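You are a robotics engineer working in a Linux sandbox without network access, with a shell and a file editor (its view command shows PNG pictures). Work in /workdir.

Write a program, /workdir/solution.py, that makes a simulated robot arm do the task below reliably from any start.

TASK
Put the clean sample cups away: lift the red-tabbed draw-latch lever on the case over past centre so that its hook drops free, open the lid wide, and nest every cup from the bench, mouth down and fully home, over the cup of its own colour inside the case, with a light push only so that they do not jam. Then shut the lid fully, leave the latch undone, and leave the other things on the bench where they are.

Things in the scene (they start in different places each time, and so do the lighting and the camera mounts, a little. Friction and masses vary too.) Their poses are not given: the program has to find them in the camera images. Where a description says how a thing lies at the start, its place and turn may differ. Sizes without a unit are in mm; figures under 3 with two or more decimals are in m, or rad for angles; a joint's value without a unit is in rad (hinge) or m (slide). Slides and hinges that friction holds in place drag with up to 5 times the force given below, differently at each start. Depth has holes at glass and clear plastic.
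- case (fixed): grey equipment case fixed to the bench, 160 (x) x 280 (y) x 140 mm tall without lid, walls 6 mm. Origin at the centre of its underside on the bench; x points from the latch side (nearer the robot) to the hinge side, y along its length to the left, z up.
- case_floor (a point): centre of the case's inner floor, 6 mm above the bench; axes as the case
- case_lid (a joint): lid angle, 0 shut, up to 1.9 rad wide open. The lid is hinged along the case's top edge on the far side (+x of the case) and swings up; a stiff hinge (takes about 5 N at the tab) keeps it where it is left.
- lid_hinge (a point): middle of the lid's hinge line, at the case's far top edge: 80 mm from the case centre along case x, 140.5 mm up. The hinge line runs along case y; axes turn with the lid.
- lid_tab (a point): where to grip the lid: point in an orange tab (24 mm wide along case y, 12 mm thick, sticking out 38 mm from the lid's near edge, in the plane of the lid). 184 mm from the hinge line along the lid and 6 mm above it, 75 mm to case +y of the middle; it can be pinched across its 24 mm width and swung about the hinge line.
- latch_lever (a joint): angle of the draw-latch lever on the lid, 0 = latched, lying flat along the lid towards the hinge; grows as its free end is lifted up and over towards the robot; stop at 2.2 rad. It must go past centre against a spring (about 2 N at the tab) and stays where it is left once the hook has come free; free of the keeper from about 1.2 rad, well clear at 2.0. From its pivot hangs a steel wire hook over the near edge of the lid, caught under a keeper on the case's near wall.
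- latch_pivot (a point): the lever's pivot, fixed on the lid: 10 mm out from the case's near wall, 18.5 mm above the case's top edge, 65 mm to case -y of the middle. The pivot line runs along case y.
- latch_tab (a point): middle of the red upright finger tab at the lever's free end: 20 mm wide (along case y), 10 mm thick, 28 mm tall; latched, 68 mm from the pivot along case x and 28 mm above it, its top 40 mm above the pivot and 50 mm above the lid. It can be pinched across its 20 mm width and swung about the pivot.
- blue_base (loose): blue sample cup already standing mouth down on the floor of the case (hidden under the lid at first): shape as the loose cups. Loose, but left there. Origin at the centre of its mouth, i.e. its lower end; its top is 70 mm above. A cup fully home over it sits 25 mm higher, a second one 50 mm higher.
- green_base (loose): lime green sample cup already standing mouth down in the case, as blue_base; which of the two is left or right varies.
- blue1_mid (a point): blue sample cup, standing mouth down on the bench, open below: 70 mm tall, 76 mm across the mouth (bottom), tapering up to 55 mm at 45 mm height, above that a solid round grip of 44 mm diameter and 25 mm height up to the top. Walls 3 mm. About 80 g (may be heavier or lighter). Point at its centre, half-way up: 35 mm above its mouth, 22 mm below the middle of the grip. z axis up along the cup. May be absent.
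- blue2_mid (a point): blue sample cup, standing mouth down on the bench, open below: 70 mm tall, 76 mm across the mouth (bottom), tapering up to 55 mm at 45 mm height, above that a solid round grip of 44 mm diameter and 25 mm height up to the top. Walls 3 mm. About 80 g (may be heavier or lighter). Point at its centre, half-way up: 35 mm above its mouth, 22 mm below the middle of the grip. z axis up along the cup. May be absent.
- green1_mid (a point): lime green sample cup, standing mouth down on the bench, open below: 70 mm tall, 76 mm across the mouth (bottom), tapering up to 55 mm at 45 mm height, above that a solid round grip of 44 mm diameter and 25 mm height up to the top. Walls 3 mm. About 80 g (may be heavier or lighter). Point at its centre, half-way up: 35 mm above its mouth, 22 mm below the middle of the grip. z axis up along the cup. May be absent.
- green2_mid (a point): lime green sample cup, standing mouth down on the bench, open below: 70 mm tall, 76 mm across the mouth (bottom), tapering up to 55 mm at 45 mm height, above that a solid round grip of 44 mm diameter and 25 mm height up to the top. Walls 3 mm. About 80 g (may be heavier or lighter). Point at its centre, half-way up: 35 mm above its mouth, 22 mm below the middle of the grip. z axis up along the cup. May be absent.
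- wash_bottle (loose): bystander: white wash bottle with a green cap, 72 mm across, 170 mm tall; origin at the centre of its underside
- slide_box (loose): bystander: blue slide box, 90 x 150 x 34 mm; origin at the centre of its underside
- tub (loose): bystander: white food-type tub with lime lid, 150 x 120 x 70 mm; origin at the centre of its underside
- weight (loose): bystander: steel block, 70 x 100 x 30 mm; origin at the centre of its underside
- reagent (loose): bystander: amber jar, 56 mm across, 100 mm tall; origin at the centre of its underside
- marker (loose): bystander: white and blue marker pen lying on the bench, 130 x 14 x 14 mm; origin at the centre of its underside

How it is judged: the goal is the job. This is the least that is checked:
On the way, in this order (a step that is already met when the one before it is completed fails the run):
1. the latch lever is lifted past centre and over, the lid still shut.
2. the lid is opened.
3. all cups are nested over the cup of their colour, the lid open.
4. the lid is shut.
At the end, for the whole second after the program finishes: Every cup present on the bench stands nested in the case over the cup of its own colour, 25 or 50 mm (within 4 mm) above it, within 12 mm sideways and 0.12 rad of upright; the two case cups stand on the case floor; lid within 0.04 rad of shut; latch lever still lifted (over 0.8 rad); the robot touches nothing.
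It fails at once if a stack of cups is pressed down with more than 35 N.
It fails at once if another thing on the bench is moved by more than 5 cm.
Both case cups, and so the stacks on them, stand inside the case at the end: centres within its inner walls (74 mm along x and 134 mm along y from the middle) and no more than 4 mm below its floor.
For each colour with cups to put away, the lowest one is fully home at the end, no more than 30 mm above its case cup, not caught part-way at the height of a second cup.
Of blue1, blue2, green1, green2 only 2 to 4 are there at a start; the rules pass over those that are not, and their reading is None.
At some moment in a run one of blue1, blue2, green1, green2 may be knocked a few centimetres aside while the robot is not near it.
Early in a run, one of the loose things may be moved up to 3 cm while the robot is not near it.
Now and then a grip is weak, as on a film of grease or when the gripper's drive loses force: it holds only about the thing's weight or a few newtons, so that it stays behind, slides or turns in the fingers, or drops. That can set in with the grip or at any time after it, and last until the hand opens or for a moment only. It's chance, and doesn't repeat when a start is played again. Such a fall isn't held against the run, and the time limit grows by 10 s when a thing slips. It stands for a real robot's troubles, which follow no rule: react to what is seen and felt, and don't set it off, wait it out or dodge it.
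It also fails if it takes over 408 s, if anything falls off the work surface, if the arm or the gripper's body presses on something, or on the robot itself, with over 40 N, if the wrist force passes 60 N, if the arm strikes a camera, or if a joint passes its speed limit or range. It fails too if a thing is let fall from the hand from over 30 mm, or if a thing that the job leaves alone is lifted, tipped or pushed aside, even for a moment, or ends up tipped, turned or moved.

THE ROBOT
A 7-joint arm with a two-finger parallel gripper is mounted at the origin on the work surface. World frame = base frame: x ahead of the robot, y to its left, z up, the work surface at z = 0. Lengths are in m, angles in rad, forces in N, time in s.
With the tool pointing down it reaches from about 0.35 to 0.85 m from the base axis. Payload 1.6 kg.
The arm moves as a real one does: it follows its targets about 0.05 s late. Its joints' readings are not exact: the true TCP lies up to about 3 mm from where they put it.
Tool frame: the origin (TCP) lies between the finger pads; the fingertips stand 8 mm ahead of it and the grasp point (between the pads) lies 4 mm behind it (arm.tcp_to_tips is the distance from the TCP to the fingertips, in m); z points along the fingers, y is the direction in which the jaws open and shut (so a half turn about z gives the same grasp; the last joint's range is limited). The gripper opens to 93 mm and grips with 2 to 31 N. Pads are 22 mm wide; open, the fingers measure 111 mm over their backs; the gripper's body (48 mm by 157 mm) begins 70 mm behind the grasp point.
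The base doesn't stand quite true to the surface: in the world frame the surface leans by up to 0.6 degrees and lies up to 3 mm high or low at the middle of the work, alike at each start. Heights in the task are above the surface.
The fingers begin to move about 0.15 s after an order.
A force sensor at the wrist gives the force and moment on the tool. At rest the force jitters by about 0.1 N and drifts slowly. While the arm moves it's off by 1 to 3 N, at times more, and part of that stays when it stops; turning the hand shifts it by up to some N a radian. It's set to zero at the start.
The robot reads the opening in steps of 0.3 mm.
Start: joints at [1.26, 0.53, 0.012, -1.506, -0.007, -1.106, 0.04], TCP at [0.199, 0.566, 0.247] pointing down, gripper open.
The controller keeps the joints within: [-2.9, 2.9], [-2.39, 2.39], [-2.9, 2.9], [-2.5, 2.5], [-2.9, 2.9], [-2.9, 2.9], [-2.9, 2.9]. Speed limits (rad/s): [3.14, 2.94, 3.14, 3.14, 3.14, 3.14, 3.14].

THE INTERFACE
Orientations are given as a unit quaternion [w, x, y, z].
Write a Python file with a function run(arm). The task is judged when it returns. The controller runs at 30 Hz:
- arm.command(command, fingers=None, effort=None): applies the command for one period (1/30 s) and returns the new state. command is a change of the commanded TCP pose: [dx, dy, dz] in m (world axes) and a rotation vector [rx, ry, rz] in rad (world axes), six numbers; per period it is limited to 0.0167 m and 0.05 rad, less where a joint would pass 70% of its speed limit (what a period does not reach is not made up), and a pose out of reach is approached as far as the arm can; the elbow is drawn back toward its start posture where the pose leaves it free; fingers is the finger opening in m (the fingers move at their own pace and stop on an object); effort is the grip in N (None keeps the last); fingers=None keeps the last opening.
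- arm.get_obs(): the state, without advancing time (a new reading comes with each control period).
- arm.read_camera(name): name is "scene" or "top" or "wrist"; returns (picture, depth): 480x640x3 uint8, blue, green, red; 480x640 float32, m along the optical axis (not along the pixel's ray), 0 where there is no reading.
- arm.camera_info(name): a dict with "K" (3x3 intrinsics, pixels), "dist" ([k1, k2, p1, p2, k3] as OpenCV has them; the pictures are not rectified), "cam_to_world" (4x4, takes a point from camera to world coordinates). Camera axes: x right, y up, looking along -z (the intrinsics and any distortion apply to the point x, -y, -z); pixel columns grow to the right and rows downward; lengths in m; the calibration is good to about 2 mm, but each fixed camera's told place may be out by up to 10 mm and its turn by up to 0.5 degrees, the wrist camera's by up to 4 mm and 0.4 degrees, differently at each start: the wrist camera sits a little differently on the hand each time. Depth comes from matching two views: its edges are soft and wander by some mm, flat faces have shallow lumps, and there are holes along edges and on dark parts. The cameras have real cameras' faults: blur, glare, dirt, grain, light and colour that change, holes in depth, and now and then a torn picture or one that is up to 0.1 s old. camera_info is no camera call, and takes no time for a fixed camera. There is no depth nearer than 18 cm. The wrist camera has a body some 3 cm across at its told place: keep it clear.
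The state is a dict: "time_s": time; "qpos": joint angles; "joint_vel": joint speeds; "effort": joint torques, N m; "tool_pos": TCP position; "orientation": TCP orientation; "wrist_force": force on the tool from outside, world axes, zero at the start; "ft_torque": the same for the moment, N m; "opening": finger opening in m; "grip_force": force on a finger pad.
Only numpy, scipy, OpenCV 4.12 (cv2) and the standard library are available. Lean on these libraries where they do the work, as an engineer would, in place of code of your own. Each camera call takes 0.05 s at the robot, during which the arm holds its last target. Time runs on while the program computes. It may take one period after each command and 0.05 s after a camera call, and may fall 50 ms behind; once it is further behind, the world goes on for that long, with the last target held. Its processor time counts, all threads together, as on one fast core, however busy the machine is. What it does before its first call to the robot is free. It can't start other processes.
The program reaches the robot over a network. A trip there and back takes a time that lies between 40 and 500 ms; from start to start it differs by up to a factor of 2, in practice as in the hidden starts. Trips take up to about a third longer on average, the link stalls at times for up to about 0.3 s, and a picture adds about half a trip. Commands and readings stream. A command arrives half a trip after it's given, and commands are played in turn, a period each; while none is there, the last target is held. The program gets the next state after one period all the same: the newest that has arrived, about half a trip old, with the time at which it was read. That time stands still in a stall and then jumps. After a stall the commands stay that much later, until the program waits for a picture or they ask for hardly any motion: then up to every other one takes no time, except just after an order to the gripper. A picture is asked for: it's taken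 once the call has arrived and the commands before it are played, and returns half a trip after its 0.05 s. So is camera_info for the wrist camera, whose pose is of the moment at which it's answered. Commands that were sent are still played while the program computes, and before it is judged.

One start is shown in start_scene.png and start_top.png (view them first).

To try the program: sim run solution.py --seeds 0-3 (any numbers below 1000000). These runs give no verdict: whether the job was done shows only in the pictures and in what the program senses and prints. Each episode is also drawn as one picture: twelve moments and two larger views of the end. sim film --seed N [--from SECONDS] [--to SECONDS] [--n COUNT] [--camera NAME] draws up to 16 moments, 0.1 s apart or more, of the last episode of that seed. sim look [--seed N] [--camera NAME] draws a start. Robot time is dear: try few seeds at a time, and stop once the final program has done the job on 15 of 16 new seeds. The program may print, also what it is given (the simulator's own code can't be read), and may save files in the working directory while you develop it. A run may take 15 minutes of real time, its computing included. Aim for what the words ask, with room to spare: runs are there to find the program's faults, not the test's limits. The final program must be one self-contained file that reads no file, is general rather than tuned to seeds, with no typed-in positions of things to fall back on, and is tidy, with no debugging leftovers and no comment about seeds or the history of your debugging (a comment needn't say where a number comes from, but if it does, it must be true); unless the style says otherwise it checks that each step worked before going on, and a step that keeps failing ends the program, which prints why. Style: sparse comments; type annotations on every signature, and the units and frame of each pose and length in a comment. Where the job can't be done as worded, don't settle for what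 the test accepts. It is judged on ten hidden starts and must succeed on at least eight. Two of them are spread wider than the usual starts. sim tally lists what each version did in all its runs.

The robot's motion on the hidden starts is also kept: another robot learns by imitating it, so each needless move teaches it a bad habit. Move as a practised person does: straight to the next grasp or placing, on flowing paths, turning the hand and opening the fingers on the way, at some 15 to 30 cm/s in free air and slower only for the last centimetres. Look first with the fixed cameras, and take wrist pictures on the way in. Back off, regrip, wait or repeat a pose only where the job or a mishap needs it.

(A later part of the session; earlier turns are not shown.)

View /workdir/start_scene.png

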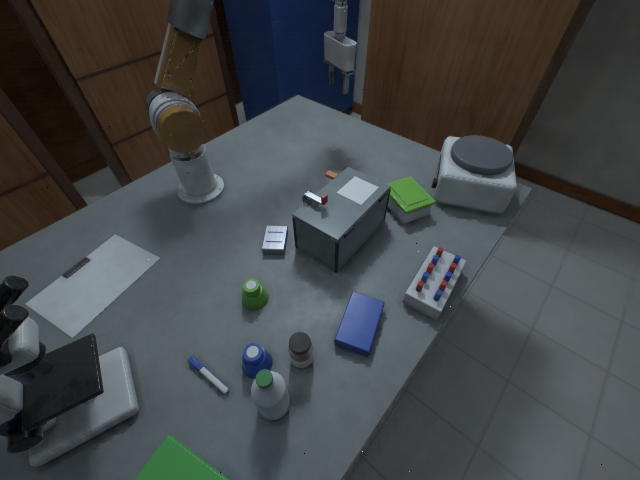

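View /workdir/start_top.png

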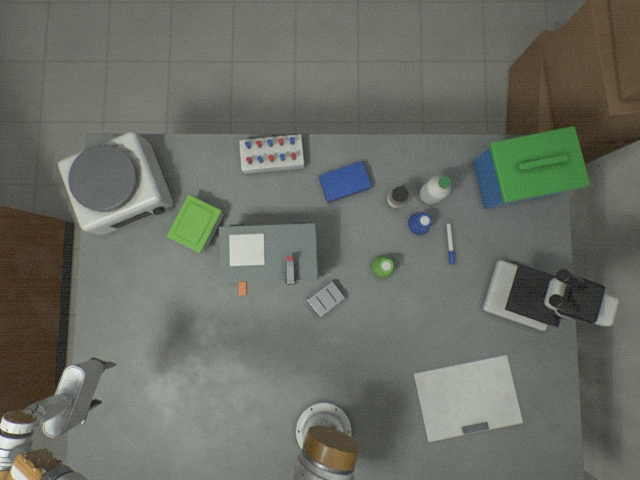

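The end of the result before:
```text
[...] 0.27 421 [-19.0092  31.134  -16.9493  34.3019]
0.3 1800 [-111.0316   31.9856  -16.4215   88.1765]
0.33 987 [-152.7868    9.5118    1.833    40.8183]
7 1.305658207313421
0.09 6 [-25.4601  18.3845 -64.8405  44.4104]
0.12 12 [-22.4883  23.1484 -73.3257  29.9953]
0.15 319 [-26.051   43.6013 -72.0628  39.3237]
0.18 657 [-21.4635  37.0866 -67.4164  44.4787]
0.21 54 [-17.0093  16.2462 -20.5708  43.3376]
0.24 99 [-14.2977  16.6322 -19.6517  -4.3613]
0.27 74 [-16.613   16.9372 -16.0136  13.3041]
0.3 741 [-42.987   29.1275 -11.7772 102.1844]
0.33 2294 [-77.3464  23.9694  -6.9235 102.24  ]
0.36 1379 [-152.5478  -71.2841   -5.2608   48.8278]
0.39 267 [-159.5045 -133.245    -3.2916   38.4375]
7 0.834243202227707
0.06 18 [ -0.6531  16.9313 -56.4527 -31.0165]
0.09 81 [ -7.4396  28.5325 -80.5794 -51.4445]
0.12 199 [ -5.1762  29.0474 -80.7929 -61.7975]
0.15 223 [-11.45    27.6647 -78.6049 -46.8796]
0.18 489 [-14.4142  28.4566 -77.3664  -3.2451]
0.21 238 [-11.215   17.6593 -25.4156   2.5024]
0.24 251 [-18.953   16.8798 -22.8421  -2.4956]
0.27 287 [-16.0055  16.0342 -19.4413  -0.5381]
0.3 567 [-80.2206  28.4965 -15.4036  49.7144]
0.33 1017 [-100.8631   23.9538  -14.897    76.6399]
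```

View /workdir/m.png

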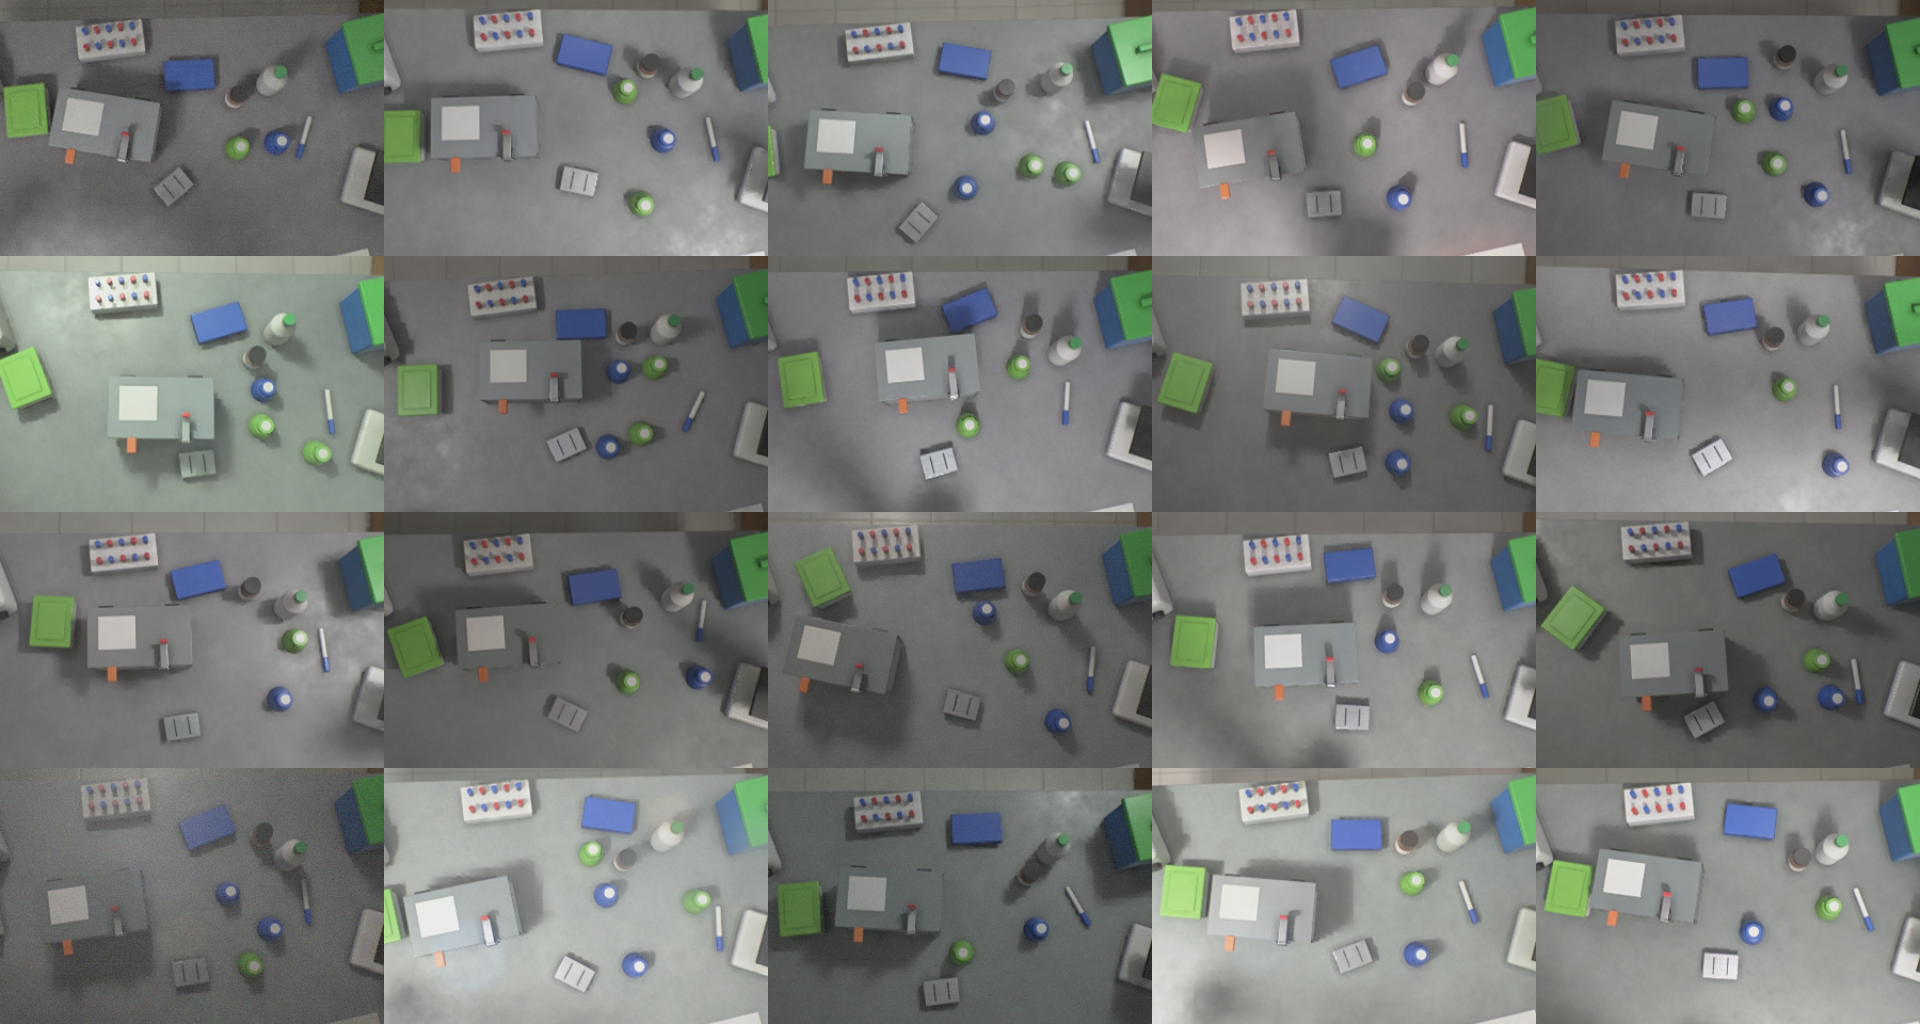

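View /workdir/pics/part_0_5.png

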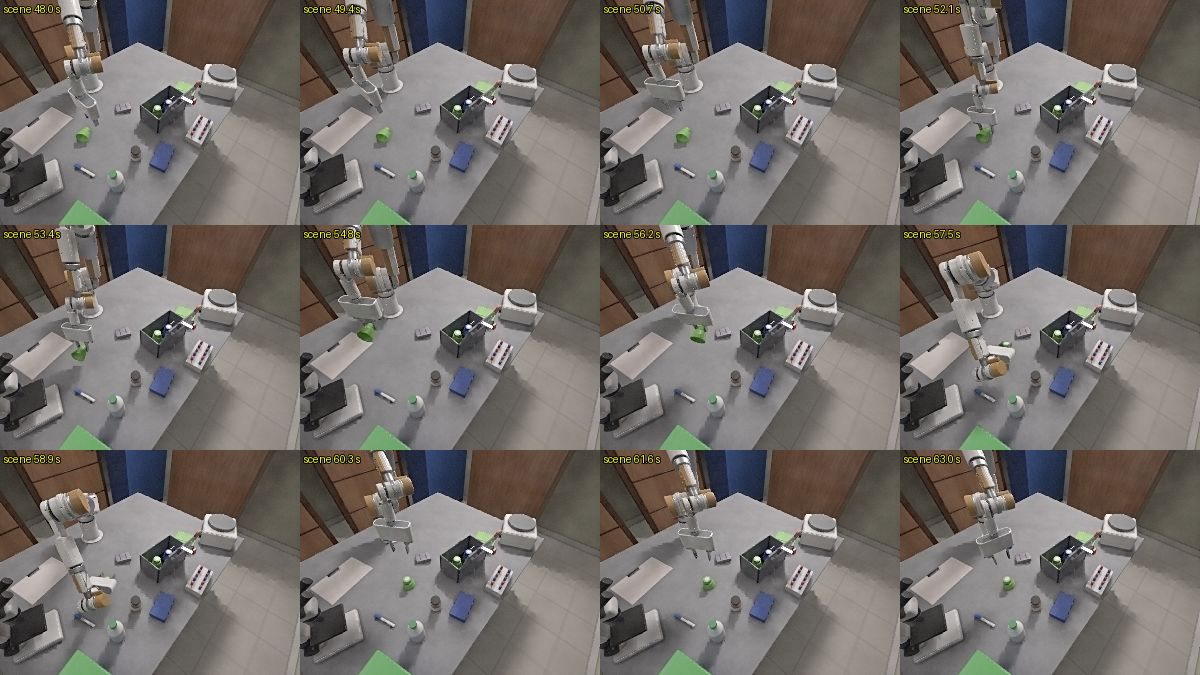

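```bash
cd /workdir; python3 - <<'E'
exec(open('ed.py').read())
rep('"green": (33, 62)','"green": (29, 62)')
rep("CUP_OPENING = 0.066  # m","CUP_OPENING, TIGHT_OPENING, TAB_OPENING = 0.066, 0.056, 0.050  # m")
s=s.replace("release(0.05)","release(TAB_OPENING)").replace("fingers(0.05)","fingers(TAB_OPENING)")
span("def clearance(","def filled(",'''def gaps(poses: Array, obstacles: Array, loaded: bool = False, opening: float = CUP_OPENING) -> Array:
    """The gaps (m) to obstacle points, a row for each part of the hand, a column for each pose.

    For an upright hand the obstacles' tops are enough.
    """
    reach = 0.14 + 0.25 * np.abs(np.sin(poses[:, 4])).max()  # m
    low, high = poses[:, :3].min(0) - [reach, reach, 0.1], poses[:, :3].max(0) + [reach, reach, 1]
    obstacles = obstacles[np.all((obstacles > low) & (obstacles < high), axis=1)]
    tool = Rotation.from_euler("ZY", poses[:, 3:] * [1, -1]).as_matrix().astype(np.float32)
    x, y, up = ((obstacles - poses[:, None, :3]).astype(np.float32) @ tool).transpose(2, 0, 1)
    # m, tool frame, as capsules: x of the axis, half length along y, radius, underside above the TCP
    parts = [(0, opening / 2 - 0.002, 0.013, -0.008),  # fingers
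             (0, opening / 2 + 0.012, 0.016, 0.035),  # their roots
             (0, 0.058, 0.026, 0.064),  # body
             (0.081, 0, 0.019, 0.124),  # camera
             (0, 0, 0.07, 0.24)]  # wrist
    if loaded:
        parts.append((0, 0, 0.038, CUP_BITE - CUP_HEIGHT))
    return np.array([np.maximum(np.hypot(x - axis, np.maximum(np.abs(y) - half, 0)) - radius,
                                underside - up).min(1, initial=0.05)
                     for axis, half, radius, underside in parts])


''')
rep("""        room = np.minimum(clearance(poses, columns), MARGIN)
        return float(yaws[(room - 0.004 * np.abs(yaws - wanted)).argmax()])""","""        lack = np.linalg.norm(np.maximum(MARGIN - gaps(poses, columns), 0), axis=0)
        return float(yaws[(lack + 0.004 * np.abs(yaws - wanted)).argmin()])""")
rep("clearance(np.array([start, goal]), columns, loaded) - 0.002","gaps(np.array([start, goal]), columns, loaded).min(0) - 0.002")
rep("- clearance(samples, columns, loaded)).max()","- gaps(samples, columns, loaded)).max()")
rep("""        crossing = self.case.covers(start[:3]) != self.case.covers(goal[:3])
        base = max(start[2], goal[2], over_wall if crossing else 0)""","""        at_case = self.case.covers(start[:3]) or self.case.covers(goal[:3])
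        base = max(start[2], goal[2], over_wall if at_case else 0)""")
span("        rooms = np.array([min(","        if rooms.max",'''
        def room(pose: Array) -> float:
            way = resampled(np.array(leaning_in(pose)), 0.06)
            return min(gaps(way, solid, opening=TIGHT_OPENING).min(), 0.012)

        rooms = np.array([room(pose) if within_reach(pose) else -1.0 for pose in poses])
''')
rep("            robot.release(CUP_OPENING)\n            self.travel(above, high)","            robot.release(TIGHT_OPENING)\n            self.travel(above, high)")
rep("        self.travel(high, above, target,","        robot.fingers(TIGHT_OPENING)\n        self.travel(high, above, target,")
rep("        cup = posed(min(fits, key=lambda fit: fit.cost).x)\n","        cup = posed(fitted(min(fits, key=lambda fit: fit.cost).x, near, 60).x)\n")
span("        fits = [least_squares(misfit, np.r_[middle","        cup = posed(fitted",'''        fits = [fitted(np.r_[middle, azimuth, tilt], near, 15)
                for azimuth, tilt in product(np.arange(6) * np.pi / 3, (0.7, 1.8))]
''')
span("    def misfit(guess: Array, near: Array)","    best, best_share",'''    def fitted(start: Array, near: Array, rounds: int) -> OptimizeResult:
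        return least_squares(lambda guess: posed(guess).distances(near), start, loss="soft_l1",
                             f_scale=noise, x_scale=[1, 1, 1, 25, 25], max_nfev=rounds)

''')
rep("import least_squares","import OptimizeResult, least_squares")
rep("self.hold(0.13)","self.hold(0.2)")
save()
E
cat > a.py <<'E'
from lib import *
import solution
for n,col,ts,st in((13,'blue',(24.5,26.2,26.8,27.3,27.8),[.6053,.0662,.0756]),(12,'blue',(24.4,26.5,27.4),[.559,.1157,.078]),(10,'blue',(72.7,74.8),[.534,.1,.099]),(15,'green',(47.5,49.2),[.594,.094,.101])):
    L=load(n)
    for t in ts:
        v=at(L,t);t0=time.time();print(n,t,fallen_cup(v,col,0,[Cup(col,np.array(st))]),round(time.time()-t0,2))
L=load(13);j=Job.__new__(Job);j.case=Case(np.array([.6224,.1237,-.0004]),-.173);j.lid=1.866;j.cups=[];j.clutter=np.zeros((0,3));j.stacks={'blue':Cup('blue',np.array([.6053,.0662,.0756]))}
cup=fallen_cup(at(L,27.8),'blue',0,[j.stacks['blue']]);az=np.arctan2(cup.axis[1],cup.axis[0]);S=filled(j.surroundings(cup),0)
for h in(-1,0):
  for lean in np.arange(-.3,1.1,.2):
    p=np.r_[cup.top-.008*cup.axis,az+h*np.pi,lean*(1 if h else -1)];print(p,within_reach(p),gaps(p[None],S,opening=.056).ravel())
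E
OMP_NUM_THREADS=1 python3 a.py; cat solution.py | sed -n '1,175p'
```

```bash
cd /workdir; sed -n '/^class Robot/,$p' solution.py
```

```text
13 24.5 Cup(colour='blue', top=array([0.5893, 0.0707, 0.1086]), axis=array([0.0425, 0.9703, 0.2381])) 0.5
13 26.2 None 0.02
13 26.8 None 0.01
13 27.3 None 0.01
13 27.8 Cup(colour='blue', top=array([0.5901, 0.0695, 0.1089]), axis=array([0.0312, 0.968 , 0.2492])) 0.49
12 24.4 Cup(colour='blue', top=array([0.4927, 0.0538, 0.0271]), axis=array([-0.6043, -0.7786, -0.169 ])) 0.94
12 26.5 Cup(colour='blue', top=array([0.4894, 0.0634, 0.0474]), axis=array([-0.2615, -0.0199, -0.965 ])) 1.45
12 27.4 Cup(colour='blue', top=array([0.4869, 0.0643, 0.0461]), axis=array([-0.3106, -0.0025, -0.9505])) 0.88
10 72.7 Cup(colour='blue', top=array([ 0.6608, -0.2168,  0.0143]), axis=array([ 0.7181, -0.6712, -0.1842])) 0.96
10 74.8 Cup(colour='blue', top=array([ 0.6621, -0.2149,  0.0154]), axis=array([ 0.7317, -0.6531, -0.195 ])) 0.87
15 47.5 Cup(colour='green', top=array([ 0.3407, -0.2763,  0.0174]), axis=array([-0.5262,  0.8326, -0.1732])) 0.43
15 49.2 Cup(colour='green', top=array([ 0.3407, -0.2771,  0.0181]), axis=array([-0.5227,  0.8346, -0.1738])) 0.41
[ 0.5899  0.0617  0.1069 -1.603  -0.3   ] True [0.0133 0.0002 0.0119 0.05   0.05  ]
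[ 0.5899  0.0617  0.1069 -1.603  -0.1   ] True [0.0138 0.0012 0.0147 0.05   0.05  ]
[ 0.5899  0.0617  0.1069 -1.603   0.1   ] True [0.0134 0.001  0.0175 0.05   0.05  ]
[ 0.5899  0.0617  0.1069 -1.603   0.3   ] True [ 0.0125 -0.0011  0.0166  0.05    0.05  ]
[ 0.5899  0.0617  0.1069 -1.603   0.5   ] True [ 0.0115 -0.0042  0.0092  0.05    0.05  ]
[ 0.5899  0.0617  0.1069 -1.603   0.7   ] True [ 0.0099 -0.0065  0.0018  0.05    0.05  ]
[ 0.5899  0.0617  0.1069 -1.603   0.9   ] True [ 0.0079 -0.0089 -0.0067  0.05    0.05  ]
[0.5899 0.0617 0.1069 1.5386 0.3   ] True [0.0133 0.0002 0.0119 0.05   0.05  ]
[0.5899 0.0617 0.1069 1.5386 0.1   ] True [0.0138 0.0012 0.0147 0.05   0.05  ]
[ 0.5899  0.0617  0.1069  1.5386 -0.1   ] True [0.0134 0.001  0.0175 0.05   0.05  ]
[ 0.5899  0.0617  0.1069  1.5386 -0.3   ] True [ 0.0125 -0.0011  0.0166  0.0483  0.05  ]
[ 0.5899  0.0617  0.1069  1.5386 -0.5   ] True [ 0.0115 -0.0042  0.0092  0.0278  0.05  ]
[ 0.5899  0.0617  0.1069  1.5386 -0.7   ] True [ 0.0099 -0.0065  0.0018  0.0147  0.05  ]
[ 0.5899  0.0617  0.1069  1.5386 -0.9   ] True [ 0.0079 -0.0089 -0.0067  0.0003  0.05  ]
"""Unlatch and open the case, nest the bench cups over their colours in it, shut the lid.

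Lengths are in m, angles in rad, forces in N, times in s. Points are in the world frame unless a
comment says case or tool frame. A hand pose is [x, y, z, yaw, pitch]: the TCP in the world, the
heading of the tool's x axis, and the tilt of the fingers from straight down towards that heading.
"""
from __future__ import annotations

from dataclasses import dataclass, field
from functools import reduce
from itertools import product
from typing import Any, Callable, Iterator

import cv2
import numpy as np
from scipy import ndimage
from scipy.optimize import OptimizeResult, least_squares
from scipy.spatial.transform import Rotation

Array = np.ndarray
State = dict[str, Any]
Guard = Callable[[State], bool]

PERIOD = 1 / 30  # s
FREE_SPEED = 0.28  # m/s
ACCELERATION = 0.8  # m/s^2
TURN_LENGTH = 0.22  # m of path that one rad of hand turn counts for
BUMP_FORCE = 28.0  # N
MARGIN = 0.02  # m, wanted between the hand and its surroundings
SHOULDER, WRIST_LENGTH = np.array([0.0, 0.0, 0.277]), 0.292  # m: world; from the TCP
PITCH_RANGE = (-1.1, 1.3)  # rad, for a hand near the bench
YAW_RANGE = 2.3  # rad to either side of straight out from the base
TRIES = 4
MISHAPS = 14

CASE_HALF = np.array([0.080, 0.140])  # m, case frame
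CASE_RIM, CASE_FLOOR, LID_TOP = 0.140, 0.006, 0.1505  # m, case frame z
LEVER_OVER, LEVER_CLEAR = 2.05, 1.7  # rad: aimed for, accepted
LID_WIDE, LID_CLEAR, LID_SHUT = 1.885, 1.76, 0.02  # rad: aimed for, accepted, accepted
LID_HOME = -0.035  # rad: a little past shut, so that the rim is felt
# m, from the lid's hinge with the lid shut: its tab, the lifted lever and the hook
LID_FITTINGS = [[-0.198, 0, 0], [-0.18, 0, 0], [-0.18, -0.14, 0.02], [-0.22, -0.14, 0.07],
                [-0.125, -0.12, -0.04], [-0.125, -0.14, -0.04], [-0.125, -0.16, -0.04]]
NESTING_TURN = 0.7  # rad from case x: keeps both the wrist camera and the gripper off the open lid

MOST_CUPS = 4
CUP_HEIGHT, CUP_PITCH, KNOB_WIDTH, DISC_RADIUS = 0.070, 0.025, 0.044, 0.0143  # m
CUP_OPENING, TIGHT_OPENING, TAB_OPENING = 0.066, 0.056, 0.050  # m
CUP_BITE = 0.010  # m, TCP below the top of a gripped cup
SELF_RIGHTING = 0.45  # rad: a cup let go on its rim at this tilt rocks upright
CARRY_GRIP = 22.0  # N
SEAT_GRIP = 6.0  # N: the fingers slide on a cup before they can press it hard
# m: radius and depth below the top, along a cup's outside
CUP_PROFILE = np.array([[0, 0], [0.022, 0], [0.022, 0.025], [0.0275, 0.025], [0.038, 0.070]])
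CUP_HUES = {"blue": (100, 128), "green": (29, 62)}  # OpenCV hue
UP = np.array([0.0, 0.0, 1.0])


class Failure(Exception):
    """A step that cannot be completed."""


def hand_rotation(pose: Array) -> Rotation:
    return Rotation.from_euler("ZYX", [pose[3], -pose[4], np.pi])


def measured_rotation(state: State) -> Rotation:
    return Rotation.from_quat(state["orientation"], scalar_first=True)


def heading(yaw: float) -> Array:
    return np.array([np.cos(yaw), np.sin(yaw), 0.0])


def circle(count: int) -> Array:
    """Level unit vectors, evenly spread."""
    return np.array([heading(a) for a in np.linspace(0, 2 * np.pi, count, endpoint=False)])


def raised(pose: Array, height: float) -> Array:
    """The hand pose moved up by height (m)."""
    return pose + [0, 0, height, 0, 0]


# ---------------------------------------------------------------- the things in the scene

@dataclass
class Case:
    origin: Array  # m, world
    yaw: float  # rad, world

    @property
    def axes(self) -> Array:
        return Rotation.from_euler("z", self.yaw).as_matrix()

    def to_world(self, points: Any) -> Array:
        return np.asarray(points) @ self.axes.T + self.origin

    def to_case(self, points: Array) -> Array:
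        return (points - self.origin) @ self.axes

    def pose(self, point: Any, turn: float = 0.0) -> Array:
        """The upright hand pose at a point (m, case frame), turned (rad) from case x."""
        return np.r_[self.to_world(point), self.yaw + turn, 0.0]

    def covers(self, points: Array, border: float = 0.0) -> Array:
        """Which points lie over the case's footprint, grown by border (m)."""
        return np.all(np.abs(self.to_case(points)[..., :2]) < CASE_HALF + border, axis=-1)


@dataclass(frozen=True)
class Tab:
    """A finger tab on a hinge along case y. Vectors: m, case frame, at angle 0."""
    name: str
    hinge: Array
    grip: Array  # from the hinge
    centre: Array  # from the hinge
    half: Array
    sense: float  # of the turn about case y
    stop: float  # rad
    effort: float  # N
    speed: float  # m/s

    def place(self, offsets: Array, angle: float) -> Array:
        """Offsets from the hinge as case-frame points when the tab stands at angle."""
        return self.hinge + Rotation.from_euler("y", self.sense * angle).apply(offsets)


LEVER = Tab("latch lever", hinge=np.array([-0.090, -0.065, 0.1585]), grip=np.array([0.068, 0, 0.028]),
            centre=np.array([0.068, 0, 0.025]), half=np.array([0.005, 0.010, 0.015]),
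            sense=-1.0, stop=2.2, effort=22.0, speed=0.11)
LID = Tab("lid", hinge=np.array([0.080, 0.075, 0.1405]), grip=np.array([-0.184, 0, 0.006]),
          centre=np.array([-0.179, 0, 0.006]), half=np.array([0.019, 0.012, 0.006]),
          sense=1.0, stop=1.9, effort=30.0, speed=0.17)


@dataclass(eq=False)
class Cup:
    colour: str
    top: Array  # m, world: the middle of its top face
    axis: Array = field(default_factory=UP.copy)  # unit vector from its mouth to its top

    def columns(self) -> Array:
        """Points (m, world) on the outline of an upright cup."""
        rings = ((0.022, 0.0), (0.029, 0.025), (0.038, 0.055))  # m: radius, depth below the top
        return np.vstack([self.top + radius * circle(16) - depth * UP for radius, depth in rings])

    def section(self, points: Array) -> Array:
        """Each point's distance from the axis and depth below the top (m)."""
        depth = (self.top - points) @ self.axis
        return np.c_[np.linalg.norm(points - self.top + np.outer(depth, self.axis), axis=1), depth]

    def distances(self, points: Array) -> Array:
        """Each point's distance (m) from the cup's outside."""
        offsets, sides = self.section(points)[:, None] - CUP_PROFILE[:-1], np.diff(CUP_PROFILE, axis=0)
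        along = np.clip((offsets * sides).sum(-1) / (sides ** 2).sum(-1), 0, 1)
        return np.linalg.norm(offsets - along[..., None] * sides, axis=-1).min(1)


def nearest(cups: list[Cup], colour: str, point: Array, reach: float) -> Cup | None:
    """The cup of a colour that is closest to a point, if within reach (m) of it sideways."""
    def distance(cup: Cup) -> float:
        return float(np.linalg.norm((cup.top - point)[:2]))
    return min((c for c in cups if c.colour == colour and distance(c) < reach),
               key=distance, default=None)


# ---------------------------------------------------------------- seeing

class Lens:
    def __init__(self, info: dict[str, Any]) -> None:
        self.matrix, self.dist = np.array(info["K"], float), np.array(info["dist"], float)
        coarse = np.stack(np.meshgrid(np.arange(-4.5, 648, 8), np.arange(-4.5, 488, 8)), -1)
        rays = self.rays(coarse.reshape(-1, 2)).reshape(*coarse.shape[:2], 3).astype(np.float32)
        self.grid = cv2.resize(rays, None, fx=8, fy=8)[8:488, 8:648]
```

```text
class Robot:
    def __init__(self, arm: Any) -> None:
        self.arm = arm
        self.state: State = arm.get_obs()
        self.pose = self.measured_pose()  # as last commanded
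        self.effort = CARRY_GRIP  # N, as last ordered
        self.rest = self.force  # N, world: the reading when last at rest in free air
        self.lags: list[float] = []  # s
        self.order: dict[str, float] = {}
        self.info = {name: arm.camera_info(name) for name in ("top", "scene", "wrist")}
        self.lenses = {name: Lens(info) for name, info in self.info.items()}
        self.mount = np.linalg.inv(self.tool_to_world()) @ self.info["wrist"]["cam_to_world"]
        view = View(arm.read_camera("wrist"), self.lenses["wrist"], self.mount)
        self.mount[:3, 3] -= mount_error(view, self.state["opening"])

    def tool_to_world(self) -> Array:
        matrix = np.eye(4)
        matrix[:3, :3] = measured_rotation(self.state).as_matrix()
        matrix[:3, 3] = self.state["tool_pos"]
        return matrix

    def measured_pose(self) -> Array:
        yaw, pitch, _ = measured_rotation(self.state).as_euler("ZYX")
        return np.r_[self.state["tool_pos"], yaw, -pitch]

    def to_tool(self, point: Array) -> Array:
        """A world point (m) in the tool frame."""
        return measured_rotation(self.state).inv().apply(point - self.state["tool_pos"])

    @property
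    def force(self) -> Array:
        return np.array(self.state["wrist_force"])

    @property
    def weak(self) -> bool:
        """Whether the grip has lost most of the force that was ordered."""
        return bool(self.state["grip_force"] < 0.4 * self.effort)

    @property
    def lag(self) -> float:
        """The usual time (s) from an order to the reading that shows it."""
        return float(np.median(self.lags))

    def step(self, pose: Array) -> None:
        turn = (hand_rotation(pose) * hand_rotation(self.pose).inv()).as_rotvec()
        self.state = self.arm.command(np.r_[pose[:3] - self.pose[:3], turn], **self.order)
        self.pose, self.order = pose, {}

    def hold(self, seconds: float) -> None:
        for _ in range(round(seconds / PERIOD)):
            self.step(self.pose)

    def follow(self, path: Array, speed: float = FREE_SPEED, ending: tuple[float, float] = (0, 0),
               guard: Guard | None = None, bump: float = BUMP_FORCE) -> bool:
        """Moves along hand poses; False if the guard, or a force of bump (N), stopped it."""
        # Readings come late, so the load of the step before may still show.
        bump = max(bump, np.linalg.norm(self.force - self.rest) + 12.0)
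        for pose in timed(path, speed, ending):
            stride = pose - self.pose
            self.step(pose)
            if np.linalg.norm(self.force - self.rest) > bump:
                self.follow(np.array([self.pose, self.measured_pose()]), bump=np.inf)
                return False
            if guard and guard(self.state):
                for share in (0.8, 0.6, 0.4, 0.2):
                    self.step(self.pose + share * stride)
                return False
        return True

    def go(self, *poses: Array, radius: float = 0.05, **options: Any) -> bool:
        return self.follow(rounded([self.pose, *poses], radius), **options)

    def fingers(self, opening: float, effort: float = CARRY_GRIP) -> None:
        """Orders an opening (m) and grip (N) with the next step."""
        self.effort = effort
        self.order = {"fingers": opening, "effort": effort}

    def wait(self, seconds: float, until: Guard) -> float:
        """Holds still until a state passes the test, at most seconds; returns the time taken (s)."""
        start, periods = self.state["time_s"], 0
        while self.state["time_s"] - start < seconds and not until(self.state):
            self.step(self.pose)
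            periods += 1
        return periods * PERIOD

    def grip(self, width: float, effort: float) -> bool:
        """Closes the fingers; True if they come to rest on something of about this width (m)."""
        self.fingers(0.0, effort)
        parted, readings = self.state["opening"] - 0.003, {}

        def at_rest(state: State) -> bool:
            readings[state["time_s"]] = state["opening"]
            return len(readings) >= 3 and np.ptp(list(readings.values())[-3:]) < 0.001

        self.lags.append(self.wait(2.0, lambda state: state["opening"] < parted))
        self.wait(1.5, at_rest)
        return abs(self.state["opening"] - width) < 0.005

    def release(self, opening: float) -> None:
        """Opens the fingers (m) and gives them time to part."""
        self.fingers(opening)
        self.hold(0.23)

    def press(self, force: float, steps: int) -> bool:
        """Edges down, 2.5 mm at a time, until the upward force on the hand passes force (N)."""
        def felt(state: State) -> bool:
            return bool(state["wrist_force"][2] > force)

        self.wait(self.lag, felt)
        for _ in range(steps):
            if not felt(self.state):
                self.go(raised(self.pose, -0.0025), bump=45.0)
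                self.wait(self.lag, felt)
        return felt(self.state)

    def look(self, name: str = "wrist") -> View:
        if name != "wrist":
            view = View(self.arm.read_camera(name), self.lenses[name], self.info[name]["cam_to_world"])
            view.level()
            return view
        self.hold(0.2)
        shot = self.arm.read_camera(name)
        self.state = self.arm.get_obs()
        self.rest = self.force
        if np.linalg.norm(self.pose[:3] - self.state["tool_pos"]) > 0.008:
            self.pose = self.measured_pose()
        return View(shot, self.lenses[name], self.tool_to_world() @ self.mount)


# ---------------------------------------------------------------- the job

class Job:
    def __init__(self, arm: Any) -> None:
        self.robot = Robot(arm)
        self.lid = 0.0  # rad
        self.cups: list[Cup] = []  # upright and still to be put away
        self.stacks: dict[str, Cup] = {}  # the top cup of each colour's stack in the case
        self.just_seen: list[Cup] = []  # in a search picture taken from where the hand is
        self.total = dict.fromkeys(CUP_HUES, 0)
        self.nested = dict.fromkeys(CUP_HUES, 0)
        self.vacated: list[Array] = []  # m, world: where the tops of bench cups have been
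        self.clutter = np.zeros((0, 3))  # m, world: tops of the other things
        self.top_fix = np.zeros(3)  # m, world: from the top camera's places to the hand's
        for _ in range(TRIES):
            self.first_view = self.robot.look("top")
            case = find_case(self.first_view)
            if case:
                self.case = case
                return
        raise Failure("the case is not to be seen")

    @property
    def bench(self) -> float:
        """The bench's height (m, world) under the case."""
        return float(self.case.origin[2])

    def do(self) -> None:
        self.locate_case()
        self.undo_latch()
        self.open_lid()
        self.put_cups_away()
        self.shut_lid()

    def travel(self, *poses: Array, **options: Any) -> None:
        if not self.robot.go(*poses, **options):
            raise Failure("the hand ran into something")

    def locate_case(self) -> None:
        self.robot.fingers(TAB_OPENING)
        for attempt in range(TRIES):
            self.travel(self.case.pose([-0.07 - 0.01 * attempt, -0.04, 0.27 + 0.015 * attempt]))
            case = refine_case(self.robot.look(), self.case)
            if case:
                self.top_fix, self.case = case.origin - self.case.origin, case
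                self.survey(self.first_view)
                return
        raise Failure("the tabs on the case are not to be seen")

    # ---- lever and lid

    def tab_pose(self, tab: Tab, angle: float) -> Array:
        """The hand pose that grips a tab; far out, the hand leans to spare the arm's reach."""
        pose = self.case.pose(tab.place(tab.grip, angle))
        pose[4] = np.clip(3.0 * (np.hypot(*pose[:2]) - 0.75), 0.0, 0.5)
        pose[:3] += hand_rotation(pose).apply([0, 0, 0.004])
        return pose

    def take_tab(self, tab: Tab, angle: float) -> bool:
        target = self.tab_pose(tab, angle)
        above = raised(target, float(np.clip(self.robot.pose[2] - target[2], 0.025, 0.07)))
        arrived = self.robot.go(above, target, radius=0.045, ending=(0.012, 0.07))
        return arrived and self.robot.grip(2 * tab.half[1], tab.effort)

    def drag(self) -> float:
        """The upward force (N) on the hand."""
        return float(self.robot.force[2] - self.robot.rest[2])

    def swing(self, tab: Tab, start: float, end: float) -> float:
        """Swings a gripped tab; returns the angle at which it was last held.

        An end below 0 presses it shut, slowly and with a grip that lets the fingers slide.
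        """
        robot, width = self.robot, self.robot.state["opening"]
        angles = np.linspace(start, end, 80)
        arc = np.array([self.tab_pose(tab, angle) for angle in angles])

        def slipping(state: State) -> bool:
            if end < 0 and robot.effort == tab.effort and robot.pose[2] < arc[-1, 2] + 0.008:
                robot.fingers(0.0, float(np.clip(1.2 * self.drag(), 9.0, tab.effort - 1)))
            return robot.weak or state["opening"] < width - 0.006

        if robot.follow(arc, tab.speed, (0.015, 0.04) if end < 0 else (0, 0), slipping, bump=45.0):
            return end
        return float(angles[np.linalg.norm(arc[:, :3] - robot.state["tool_pos"], axis=1).argmin()])

    def rise_to(self, pose: Array) -> None:
        self.travel(raised(self.robot.pose, max(0.03, 0.7 * (pose[2] - self.robot.pose[2]))), pose)

    def read_tab(self, tab: Tab, point: Any) -> float:
        """Rises to a point (m, case frame) and measures a tab's angle from there."""
        self.rise_to(self.case.pose(point))
        for _ in range(TRIES):
            angle = tab_angle(self.robot.look(), self.case, tab)
            if angle is not None:
                return max(angle, 0.0)
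            self.travel(raised(self.robot.pose, 0.025))
        raise Failure(f"the tab of the {tab.name} is not to be seen")

    def read_lid(self) -> float:
        return self.read_tab(LID, LID.place(LID.grip, self.lid) + [-0.02, 0, 0.11])

    def undo_latch(self) -> None:
        angle = 0.0
        for _ in range(TRIES):
            if self.take_tab(LEVER, angle):
                angle = self.swing(LEVER, angle, LEVER_OVER)
            self.robot.release(TAB_OPENING)
            over = angle == LEVER_OVER
            angle = self.read_tab(LEVER, [-0.12, 0.02, 0.275] if over else [-0.09, -0.065, 0.3])
            if angle > LEVER_CLEAR:
                return
        raise Failure("the latch lever does not stay over")

    def open_lid(self) -> None:
        for _ in range(TRIES):
            if self.take_tab(LID, self.lid):
                self.lid = self.swing(LID, self.lid, LID_WIDE)
            self.robot.release(CUP_OPENING)
            if self.lid != LID_WIDE:
                self.lid = self.read_lid()
            if self.lid > LID_CLEAR:
                self.rise_to(self.inspection_pose())
                view = self.robot.look()
                self.lid = open_lid_angle(view, self.case) or self.read_tab(LID, [0.0, 0.075, 0.42])
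                if self.lid > LID_CLEAR:
                    self.find_bases(view)
                    return
        raise Failure("the lid does not open wide")

    def shut_lid(self) -> None:
        robot = self.robot
        for _ in range(TRIES):
            if self.take_tab(LID, self.lid):
                self.lid = self.swing(LID, self.lid, LID_HOME)
                if self.lid == LID_HOME:
                    robot.press(robot.rest[2] + np.clip(self.drag(), 2.0, 26.0) + 3.0, 4)
            robot.release(TAB_OPENING)
            self.lid = self.read_lid()
            if self.lid < LID_SHUT:
                return
        raise Failure("the lid does not shut")

    # ---- keeping track of the cups

    def inspection_pose(self) -> Array:
        return self.case.pose([0.0, 0.0, 0.31], NESTING_TURN)

    def survey(self, view: View, clutter: bool = True) -> None:
        """Notes the cups and the other things on the bench from the top camera's view."""
        view.move(np.eye(3), self.top_fix)
        seen = self.note(find_cups(view, self.bench))
        if not clutter:
            return
        points = view.points[view.valid]
        points = points[(points[:, 2] > 0.025) & (points[:, 2] < 0.24) & (points[:, 0] > 0.15)]
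        points = thinned(points[np.hypot(*points[:, :2].T) < 1.0])
        keep = (np.abs(self.case.to_case(points)[:, 1]) > CASE_HALF[1] + 0.012) | (points[:, 2] < 0.11)
        keep &= ~self.case.covers(points, 0.012)
        for cup in seen:
            keep &= (np.linalg.norm((points - cup.top)[:, :2], axis=1) > 0.045) | (points[:, 2] > 0.085)
        self.clutter = thinned(np.vstack([self.clutter, points[keep]]))

    def note(self, seen: list[Cup]) -> list[Cup]:
        """Updates the cups to be put away with those seen on the bench, and returns these."""
        seen = [cup for cup in seen if not self.case.covers(cup.top)
                and -0.015 < cup.top[2] - self.bench - CUP_HEIGHT < 0.045]
        unmatched, new, noted = list(self.cups), list(seen), []
        for reach in (0.02, 0.08):  # m
            for cup in list(new):
                if known := nearest(unmatched, cup.colour, cup.top, reach):
                    known.top = cup.top
                    noted.append(known)
                    unmatched.remove(known)
                    new.remove(cup)
        self.cups += new
        for colour in CUP_HUES:
            count = self.nested[colour] + sum(cup.colour == colour for cup in seen)
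            self.total[colour] = max(self.total[colour], count)
        return noted + new

    def away(self, colour: str) -> int:
        """How many cups of a colour are not known to be standing about loose."""
        return self.total[colour] - sum(cup.colour == colour for cup in self.cups)

    def stack_height(self, nested: int) -> float:
        """The world height (m) of a stack's top."""
        return self.bench + CASE_FLOOR + CUP_HEIGHT + nested * CUP_PITCH

    def find_bases(self, view: View) -> None:
        for _ in range(TRIES):
            for cup in find_cups(view, self.bench):
                if self.case.covers(cup.top):
                    top = view.on_level(view.pixels(cup.top), self.stack_height(0))
                    self.stacks[cup.colour] = Cup(cup.colour, top)
            if len(self.stacks) == len(CUP_HUES):
                return
            self.travel(self.robot.pose + [-0.01, 0.01, 0.01, 0, 0])
            view = self.robot.look()
        raise Failure("the cups in the case are not to be seen")

    def inspect(self) -> View:
        """Looks into the case, counts the nested cups and notes any stray one."""
        self.move_to(self.inspection_pose())
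< truncated lines 334-341 >
                count = round((cup.top[2] - self.stack_height(0)) / CUP_PITCH)
                if count <= self.away(colour) and abs(cup.top[2] - self.stack_height(count)) < 0.008:
                    self.nested[colour] = count
                    stack.top = view.on_level(view.pixels(cup.top), self.stack_height(count))
                    strays.remove(cup)
                    continue
            if self.nested[colour] and not self.missing():
                self.nested[colour] -= 1
                stack.top = np.r_[stack.top[:2], self.stack_height(self.nested[colour])]
        self.cups += strays
        return view

    def missing(self) -> list[str]:
        """The colours of cups that are neither nested nor known to be standing about."""
        return [colour for colour in CUP_HUES if self.nested[colour] < self.away(colour)]

    def stacked(self) -> list[Cup]:
        return [Cup(colour, np.r_[stack.top[:2], self.stack_height(count)])
                for colour, stack in self.stacks.items() for count in range(self.nested[colour] + 1)]

    def searching_views(self, place: Array | None) -> Iterator[View]:
        """Views of a place (m, world), of the case and of the bench, noting the cups in each."""
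        if place is not None and not self.case.covers(place):
            self.move_to(np.r_[place[:2], 0.22, self.robot.pose[3], 0])
            view = self.robot.look()
            self.just_seen = self.note(find_cups(view, self.bench))
            yield view
        yield self.inspect()
        view = self.robot.look("top")
        self.survey(view, clutter=False)
        yield view
        view = self.robot.look("scene")
        self.note(find_cups(view, self.bench))
        yield view

    # ---- finding the way

    def obstacles(self, but: Cup | None = None) -> Array:
        """Tops of the columns (m, world) that the hand has to keep clear of."""
        xs, ys = np.linspace(-1, 1, 17), np.linspace(-1, 1, 29)
        rim = np.array([[x, y] for x in xs for y in ys if abs(x) == 1 or abs(y) == 1])
        walls = [np.c_[rim * half, np.full(len(rim), CASE_RIM)] for half in (CASE_HALF, CASE_HALF - 0.006)]
        lid = [[-along, y * CASE_HALF[1] - LID.hinge[1], 0] for along in np.linspace(0, 0.16, 9) for y in ys]
        case = self.case.to_world(np.vstack(walls + [LID.place(np.array(lid + LID_FITTINGS), self.lid)]))
        return np.vstack([case, self.clutter] + [c.columns() for c in self.cups if c is not but])

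    def surroundings(self, cup: Cup) -> Array:
        """The obstacles to gripping a cup, with the stacks that it does not stand on."""
        stacks = [stack.columns() for stack in self.stacks.values()
                  if np.linalg.norm((stack.top - cup.top)[:2]) > 0.02]
        return np.vstack([self.obstacles(cup), *stacks])

    def best_yaw(self, point: Array, columns: Array, wanted: float) -> float:
        """The yaw nearest to the wanted one that leaves the hand room on its way down to a point."""
        yaws = wanted + np.arange(-40, 41) * 0.1
        yaws = yaws[np.abs(yaws - np.arctan2(point[1], point[0])) < YAW_RANGE]
        poses = np.c_[np.tile(point, (len(yaws), 1)), yaws, np.zeros(len(yaws))]
        lack = np.linalg.norm(np.maximum(MARGIN - gaps(poses, columns), 0), axis=0)
        return float(yaws[(lack + 0.004 * np.abs(yaws - wanted)).argmin()])

    def route(self, goal: Array, loaded: bool) -> Array:
        """A short rounded path to a hand pose: up, across and, if need be, around the lid."""
        start, columns = self.robot.pose, self.obstacles()
        at_start, at_goal = gaps(np.array([start, goal]), columns, loaded).min(0) - 0.002
        over_wall = self.bench + CASE_RIM + MARGIN + (0.065 if loaded else 0.03)
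        at_case = self.case.covers(start[:3]) or self.case.covers(goal[:3])
        base = max(start[2], goal[2], over_wall if at_case else 0)
        best, best_lack = np.array([start, goal]), np.inf
        for rise, detour, radius in product((0, 0.02, 0.05, 0.1), (None, 0.0, -0.07), (0.12, 0.07, 0.035)):
            z = base + rise
            poses = [start, np.r_[start[:2], z, start[3:]]]
            if detour is not None:
                side = np.sign(self.case.to_case((start[:3] + goal[:3]) / 2)[1])
                corner = self.case.to_world([detour, side * 0.23, 0])
                poses.append(np.r_[corner[:2], z, (start[3:] + goal[3:]) / 2])
            if z > goal[2]:
                poses.append(np.r_[goal[:2], z, goal[3:]])
            path = rounded(poses + [goal], radius)
            samples = resampled(path, 0.015)
            needed = np.minimum(at_start + 0.2 * np.hypot(*(samples - start)[:, :2].T),
                                at_goal + 0.2 * np.hypot(*(samples - goal)[:, :2].T))
            lack = (np.minimum(needed, 0.8 * MARGIN) - gaps(samples, columns, loaded)).max()
            if lack < best_lack:
                best, best_lack = path, lack
            if lack <= 0:
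                break
        return best

    def move_to(self, goal: Array) -> None:
        if not self.robot.follow(self.route(goal, False)):
            raise Failure("the hand ran into something")

    def carry_to(self, goal: Array) -> bool:
        """Carries a cup to a hand pose; False if it is lost on the way."""
        robot, start = self.robot, self.robot.pose
        path = self.route(goal, True)

        def failing(state: State) -> bool:
            return lost_cup(state) or (robot.weak and robot.pose[2] < start[2] + 0.008 < goal[2])

        for _ in range(TRIES):
            if robot.follow(path, guard=failing):
                return True
            if lost_cup(robot.state) or not robot.weak:
                return False
            # The grip gave way while the knob was still between the pads: take hold afresh.
            robot.fingers(0.0, SEAT_GRIP)
            robot.go(start)
            robot.release(CUP_OPENING)
            robot.wait(2.0, lambda state: state["opening"] > CUP_OPENING - 0.002)
            if not robot.grip(KNOB_WIDTH, CARRY_GRIP):
                return False
        return False

    # ---- handling the cups

    def nesting_yaw(self, colour: str) -> float:
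        point = self.stacks[colour].top + [0, 0, CUP_PITCH - CUP_BITE]
        return self.best_yaw(point, self.obstacles(), self.case.yaw + NESTING_TURN)

    def pick(self, cup: Cup) -> bool:
        robot, bite = self.robot, CUP_BITE * UP
        yaw = self.best_yaw(cup.top - bite, self.surroundings(cup), self.nesting_yaw(cup.colour))
        hover = np.r_[cup.top + 0.10 * UP, yaw, 0]
        found = cup in self.just_seen and np.linalg.norm((hover - robot.pose)[[0, 1, 3]]) < 0.04
        if not found:
            self.move_to(hover)
            found = self.sight(cup) or self.sight(cup)
        self.just_seen = []
        self.cups.remove(cup)
        if not found:
            return False
        if not self.case.covers(cup.top):
            self.vacated.append(cup.top)
        target = np.r_[cup.top - bite, self.best_yaw(cup.top - bite, self.surroundings(cup), yaw), 0]
        arrived = robot.go(raised(target, 0.075), target, radius=0.04, ending=(0.012, 0.07))
        return arrived and robot.grip(KNOB_WIDTH, CARRY_GRIP)

    def sight(self, cup: Cup) -> bool:
        """Takes a wrist picture and corrects the cup's place from it, if it shows."""
        seen = find_cups(self.robot.look(), self.bench)
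        if not self.case.covers(cup.top):
            return cup in self.note(seen)
        if same := nearest(seen, cup.colour, cup.top, 0.03):
            cup.top = same.top
        return same is not None

    def lower(self, way: list[Array], home: Array) -> bool:
        """Lowers the held cup by way of hand poses until it is felt to rest at about home."""
        robot, rest = self.robot, self.robot.force[2]

        def ease_grip(state: State) -> bool:
            if robot.effort != SEAT_GRIP and robot.pose[2] < home[2] + 0.02:
                robot.fingers(0.0, SEAT_GRIP)
            return lost_cup(state)

        arrived = robot.go(*way, raised(home, -0.003), radius=0.015, speed=0.15, ending=(0.008, 0.035),
                           guard=ease_grip)
        return arrived and robot.press(rest + 3.0, 2) and not lost_cup(robot.state)

    def nest(self, cup: Cup) -> bool:
        robot, stack = self.robot, self.stacks[cup.colour]
        gripped = robot.to_tool(cup.top) * [1, 0, 1]
        hover = np.r_[stack.top + (0.025 + CUP_HEIGHT - CUP_BITE) * UP, self.nesting_yaw(cup.colour), 0]
        if not self.carry_to(hover):
            return False
        top, tilt = held_cup(robot.look(), robot.measured_pose(), gripped)
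        if lost_cup(robot.state):
            return False
        if abs(tilt) > 0.35:
            self.set_down(top, -tilt)
            return False
        mouth = top + CUP_HEIGHT * np.array([np.sin(tilt), 0, np.cos(tilt)])
        tool, seated = hand_rotation(hover), stack.top + CUP_PITCH * UP
        home = np.r_[seated - tool.apply(top), hover[3:]]
        entry = (seated - tool.apply(mouth))[:2]
        way = [np.r_[entry, home[2] + height, home[3:]] for height in (0.05, 0.018)]
        if robot.weak or top[2] > gripped[2] + 0.002:
            # It may drop yet: make sure of it before the fingers get down to where its top would be.
            robot.go(way[0], np.r_[entry, max(seated[2] + 0.008, home[2]), home[3:]], radius=0.015,
                     speed=0.15, guard=lost_cup)
            robot.wait(robot.lag, lost_cup)
            way = []
        if lost_cup(robot.state) or not self.lower(way, home):
            return False
        stack.top = seated
        self.nested[cup.colour] += 1
        return True

    def roomiest(self, poses: list[Array], tops: Array, penalties: Array) -> Array:
        """The leaning hand pose that has most room on the way in, less its penalty (m)."""
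        solid = filled(tops, self.bench)

        def room(pose: Array) -> float:
            way = resampled(np.array(leaning_in(pose)), 0.06)
            return min(gaps(way, solid, opening=TIGHT_OPENING).min(), 0.012)

        rooms = np.array([room(pose) if within_reach(pose) else -1.0 for pose in poses])
        if rooms.max(initial=-1.0) < 0.001:
            raise Failure("there is no room to stand a fallen cup up")
        return poses[np.where(rooms < 0.001, -1.0, rooms - penalties).argmax()]

    def set_down(self, top: Array, righting: float) -> None:
        """Stands the held cup on a free spot.

        top is in m, tool frame; righting is the hand's pitch (rad) that would hold the cup upright.
        """
        robot, tops = self.robot, self.obstacles()
        pitch = float(np.clip(righting, *PITCH_RANGE))
        tilt = abs(righting - pitch)
        on_rim = CUP_HEIGHT * (np.cos(tilt) - 1) + CUP_PROFILE[-1, 0] * np.sin(tilt)  # m
        spots = [spot + on_rim * UP for spot in self.vacated
                 if all(np.linalg.norm((cup.top - spot)[:2]) > 0.085 for cup in self.cups)]
        poses = [np.r_[spot, robot.pose[3] + turn, pitch]
                 for spot in spots[-3:] for turn in np.arange(-4.0, 4.1, 0.4)]
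        for pose in poses:
            pose[:3] -= hand_rotation(pose).apply(top)
        turns = np.array([abs(pose[3] - robot.pose[3]) for pose in poses])
        high, above, home = leaning_in(self.roomiest(poses, tops, 0.001 * turns))
        if self.carry_to(high) and robot.go(above, guard=lost_cup):
            self.lower([], home)
            robot.release(TIGHT_OPENING)
            self.travel(above, high)

    def stand_up(self, seen: Cup) -> None:
        """Takes a fallen cup by its knob, turns it upright and puts it down."""
        robot = self.robot
        self.move_to(np.r_[seen.top[:2], max(seen.top[2] + 0.12, 0.22), robot.pose[3], 0])
        for _ in range(3 * TRIES):
            cup = fallen_cup(robot.look(), seen.colour, self.bench, self.stacked() + self.cups)
            if cup and np.linalg.norm(cup.top - seen.top) < 0.004:
                break
            seen = cup or seen
        else:
            return
        tilt, azimuth = np.arccos(cup.axis[2]), np.arctan2(cup.axis[1], cup.axis[0])
        poses, penalties = [], []
        for half_turns, lean in product((-1, 0, 1), np.arange(-0.3, 1.15, 0.1)):
            sign = -1 if half_turns else 1
            righting = sign * (tilt - lean)
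            left_over = abs(righting - np.clip(righting, *PITCH_RANGE))
            if left_over < SELF_RIGHTING:
                pose = np.r_[cup.top - 0.008 * cup.axis, azimuth + half_turns * np.pi, -sign * lean]
                pose[:3] += hand_rotation(pose).apply([0, 0, 0.004])
                poses.append(pose)
                penalties.append(0.004 * abs(lean - tilt / 2) + 0.008 * left_over)
        high, above, target = leaning_in(self.roomiest(poses, self.surroundings(cup), np.array(penalties)))
        robot.fingers(TIGHT_OPENING)
        self.travel(high, above, target, speed=0.2, ending=(0.015, 0.05))
        if robot.grip(KNOB_WIDTH, 31.0):
            top = robot.to_tool(cup.top) * [1, 0, 1]
            if robot.go(above, high, speed=0.2, guard=lost_cup):
                self.set_down(top, target[4] + np.copysign(tilt, cup.axis @ heading(target[3])))
        robot.release(CUP_OPENING)
        if robot.pose[4]:
            self.travel(leaning_in(robot.pose)[0])

    def recover(self, place: Array | None) -> Array | None:
        """Seeks missing cups, first at a place (m, world); returns where one was then stood up."""
        for view in self.searching_views(place):
            if not self.missing():
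                break
            for colour in self.missing():
                if cup := fallen_cup(view, colour, self.bench, self.stacked() + self.cups):
                    self.stand_up(cup)
                    return self.robot.pose[:3]
        return None

    def put_cups_away(self) -> None:
        self.survey(self.robot.look("top"))
        place, checked = None, False
        for _ in range(MOST_CUPS + 1 + MISHAPS):
            if self.missing():
                place, checked = self.recover(place), False
            elif self.cups:
                cup = min(self.cups, key=lambda c: np.linalg.norm(c.top - self.case.origin))
                if self.pick(cup):
                    self.nest(cup)
                place, checked = np.array(self.robot.state["tool_pos"]), False
                self.robot.release(CUP_OPENING)
            elif checked:
                return
            else:
                self.inspect()
                if sum(self.nested.values()) < MOST_CUPS:
                    self.note(find_cups(self.robot.look("scene"), self.bench))
                place, checked = None, True
        raise Failure("not every cup could be found and nested")


def run(arm: Any) -> None:
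    cv2.setNumThreads(1)
    try:
        Job(arm).do()
        print("Done: the cups are nested and the lid is shut.")
    except Failure as failure:
        print(f"Stopped: {failure}.")
```

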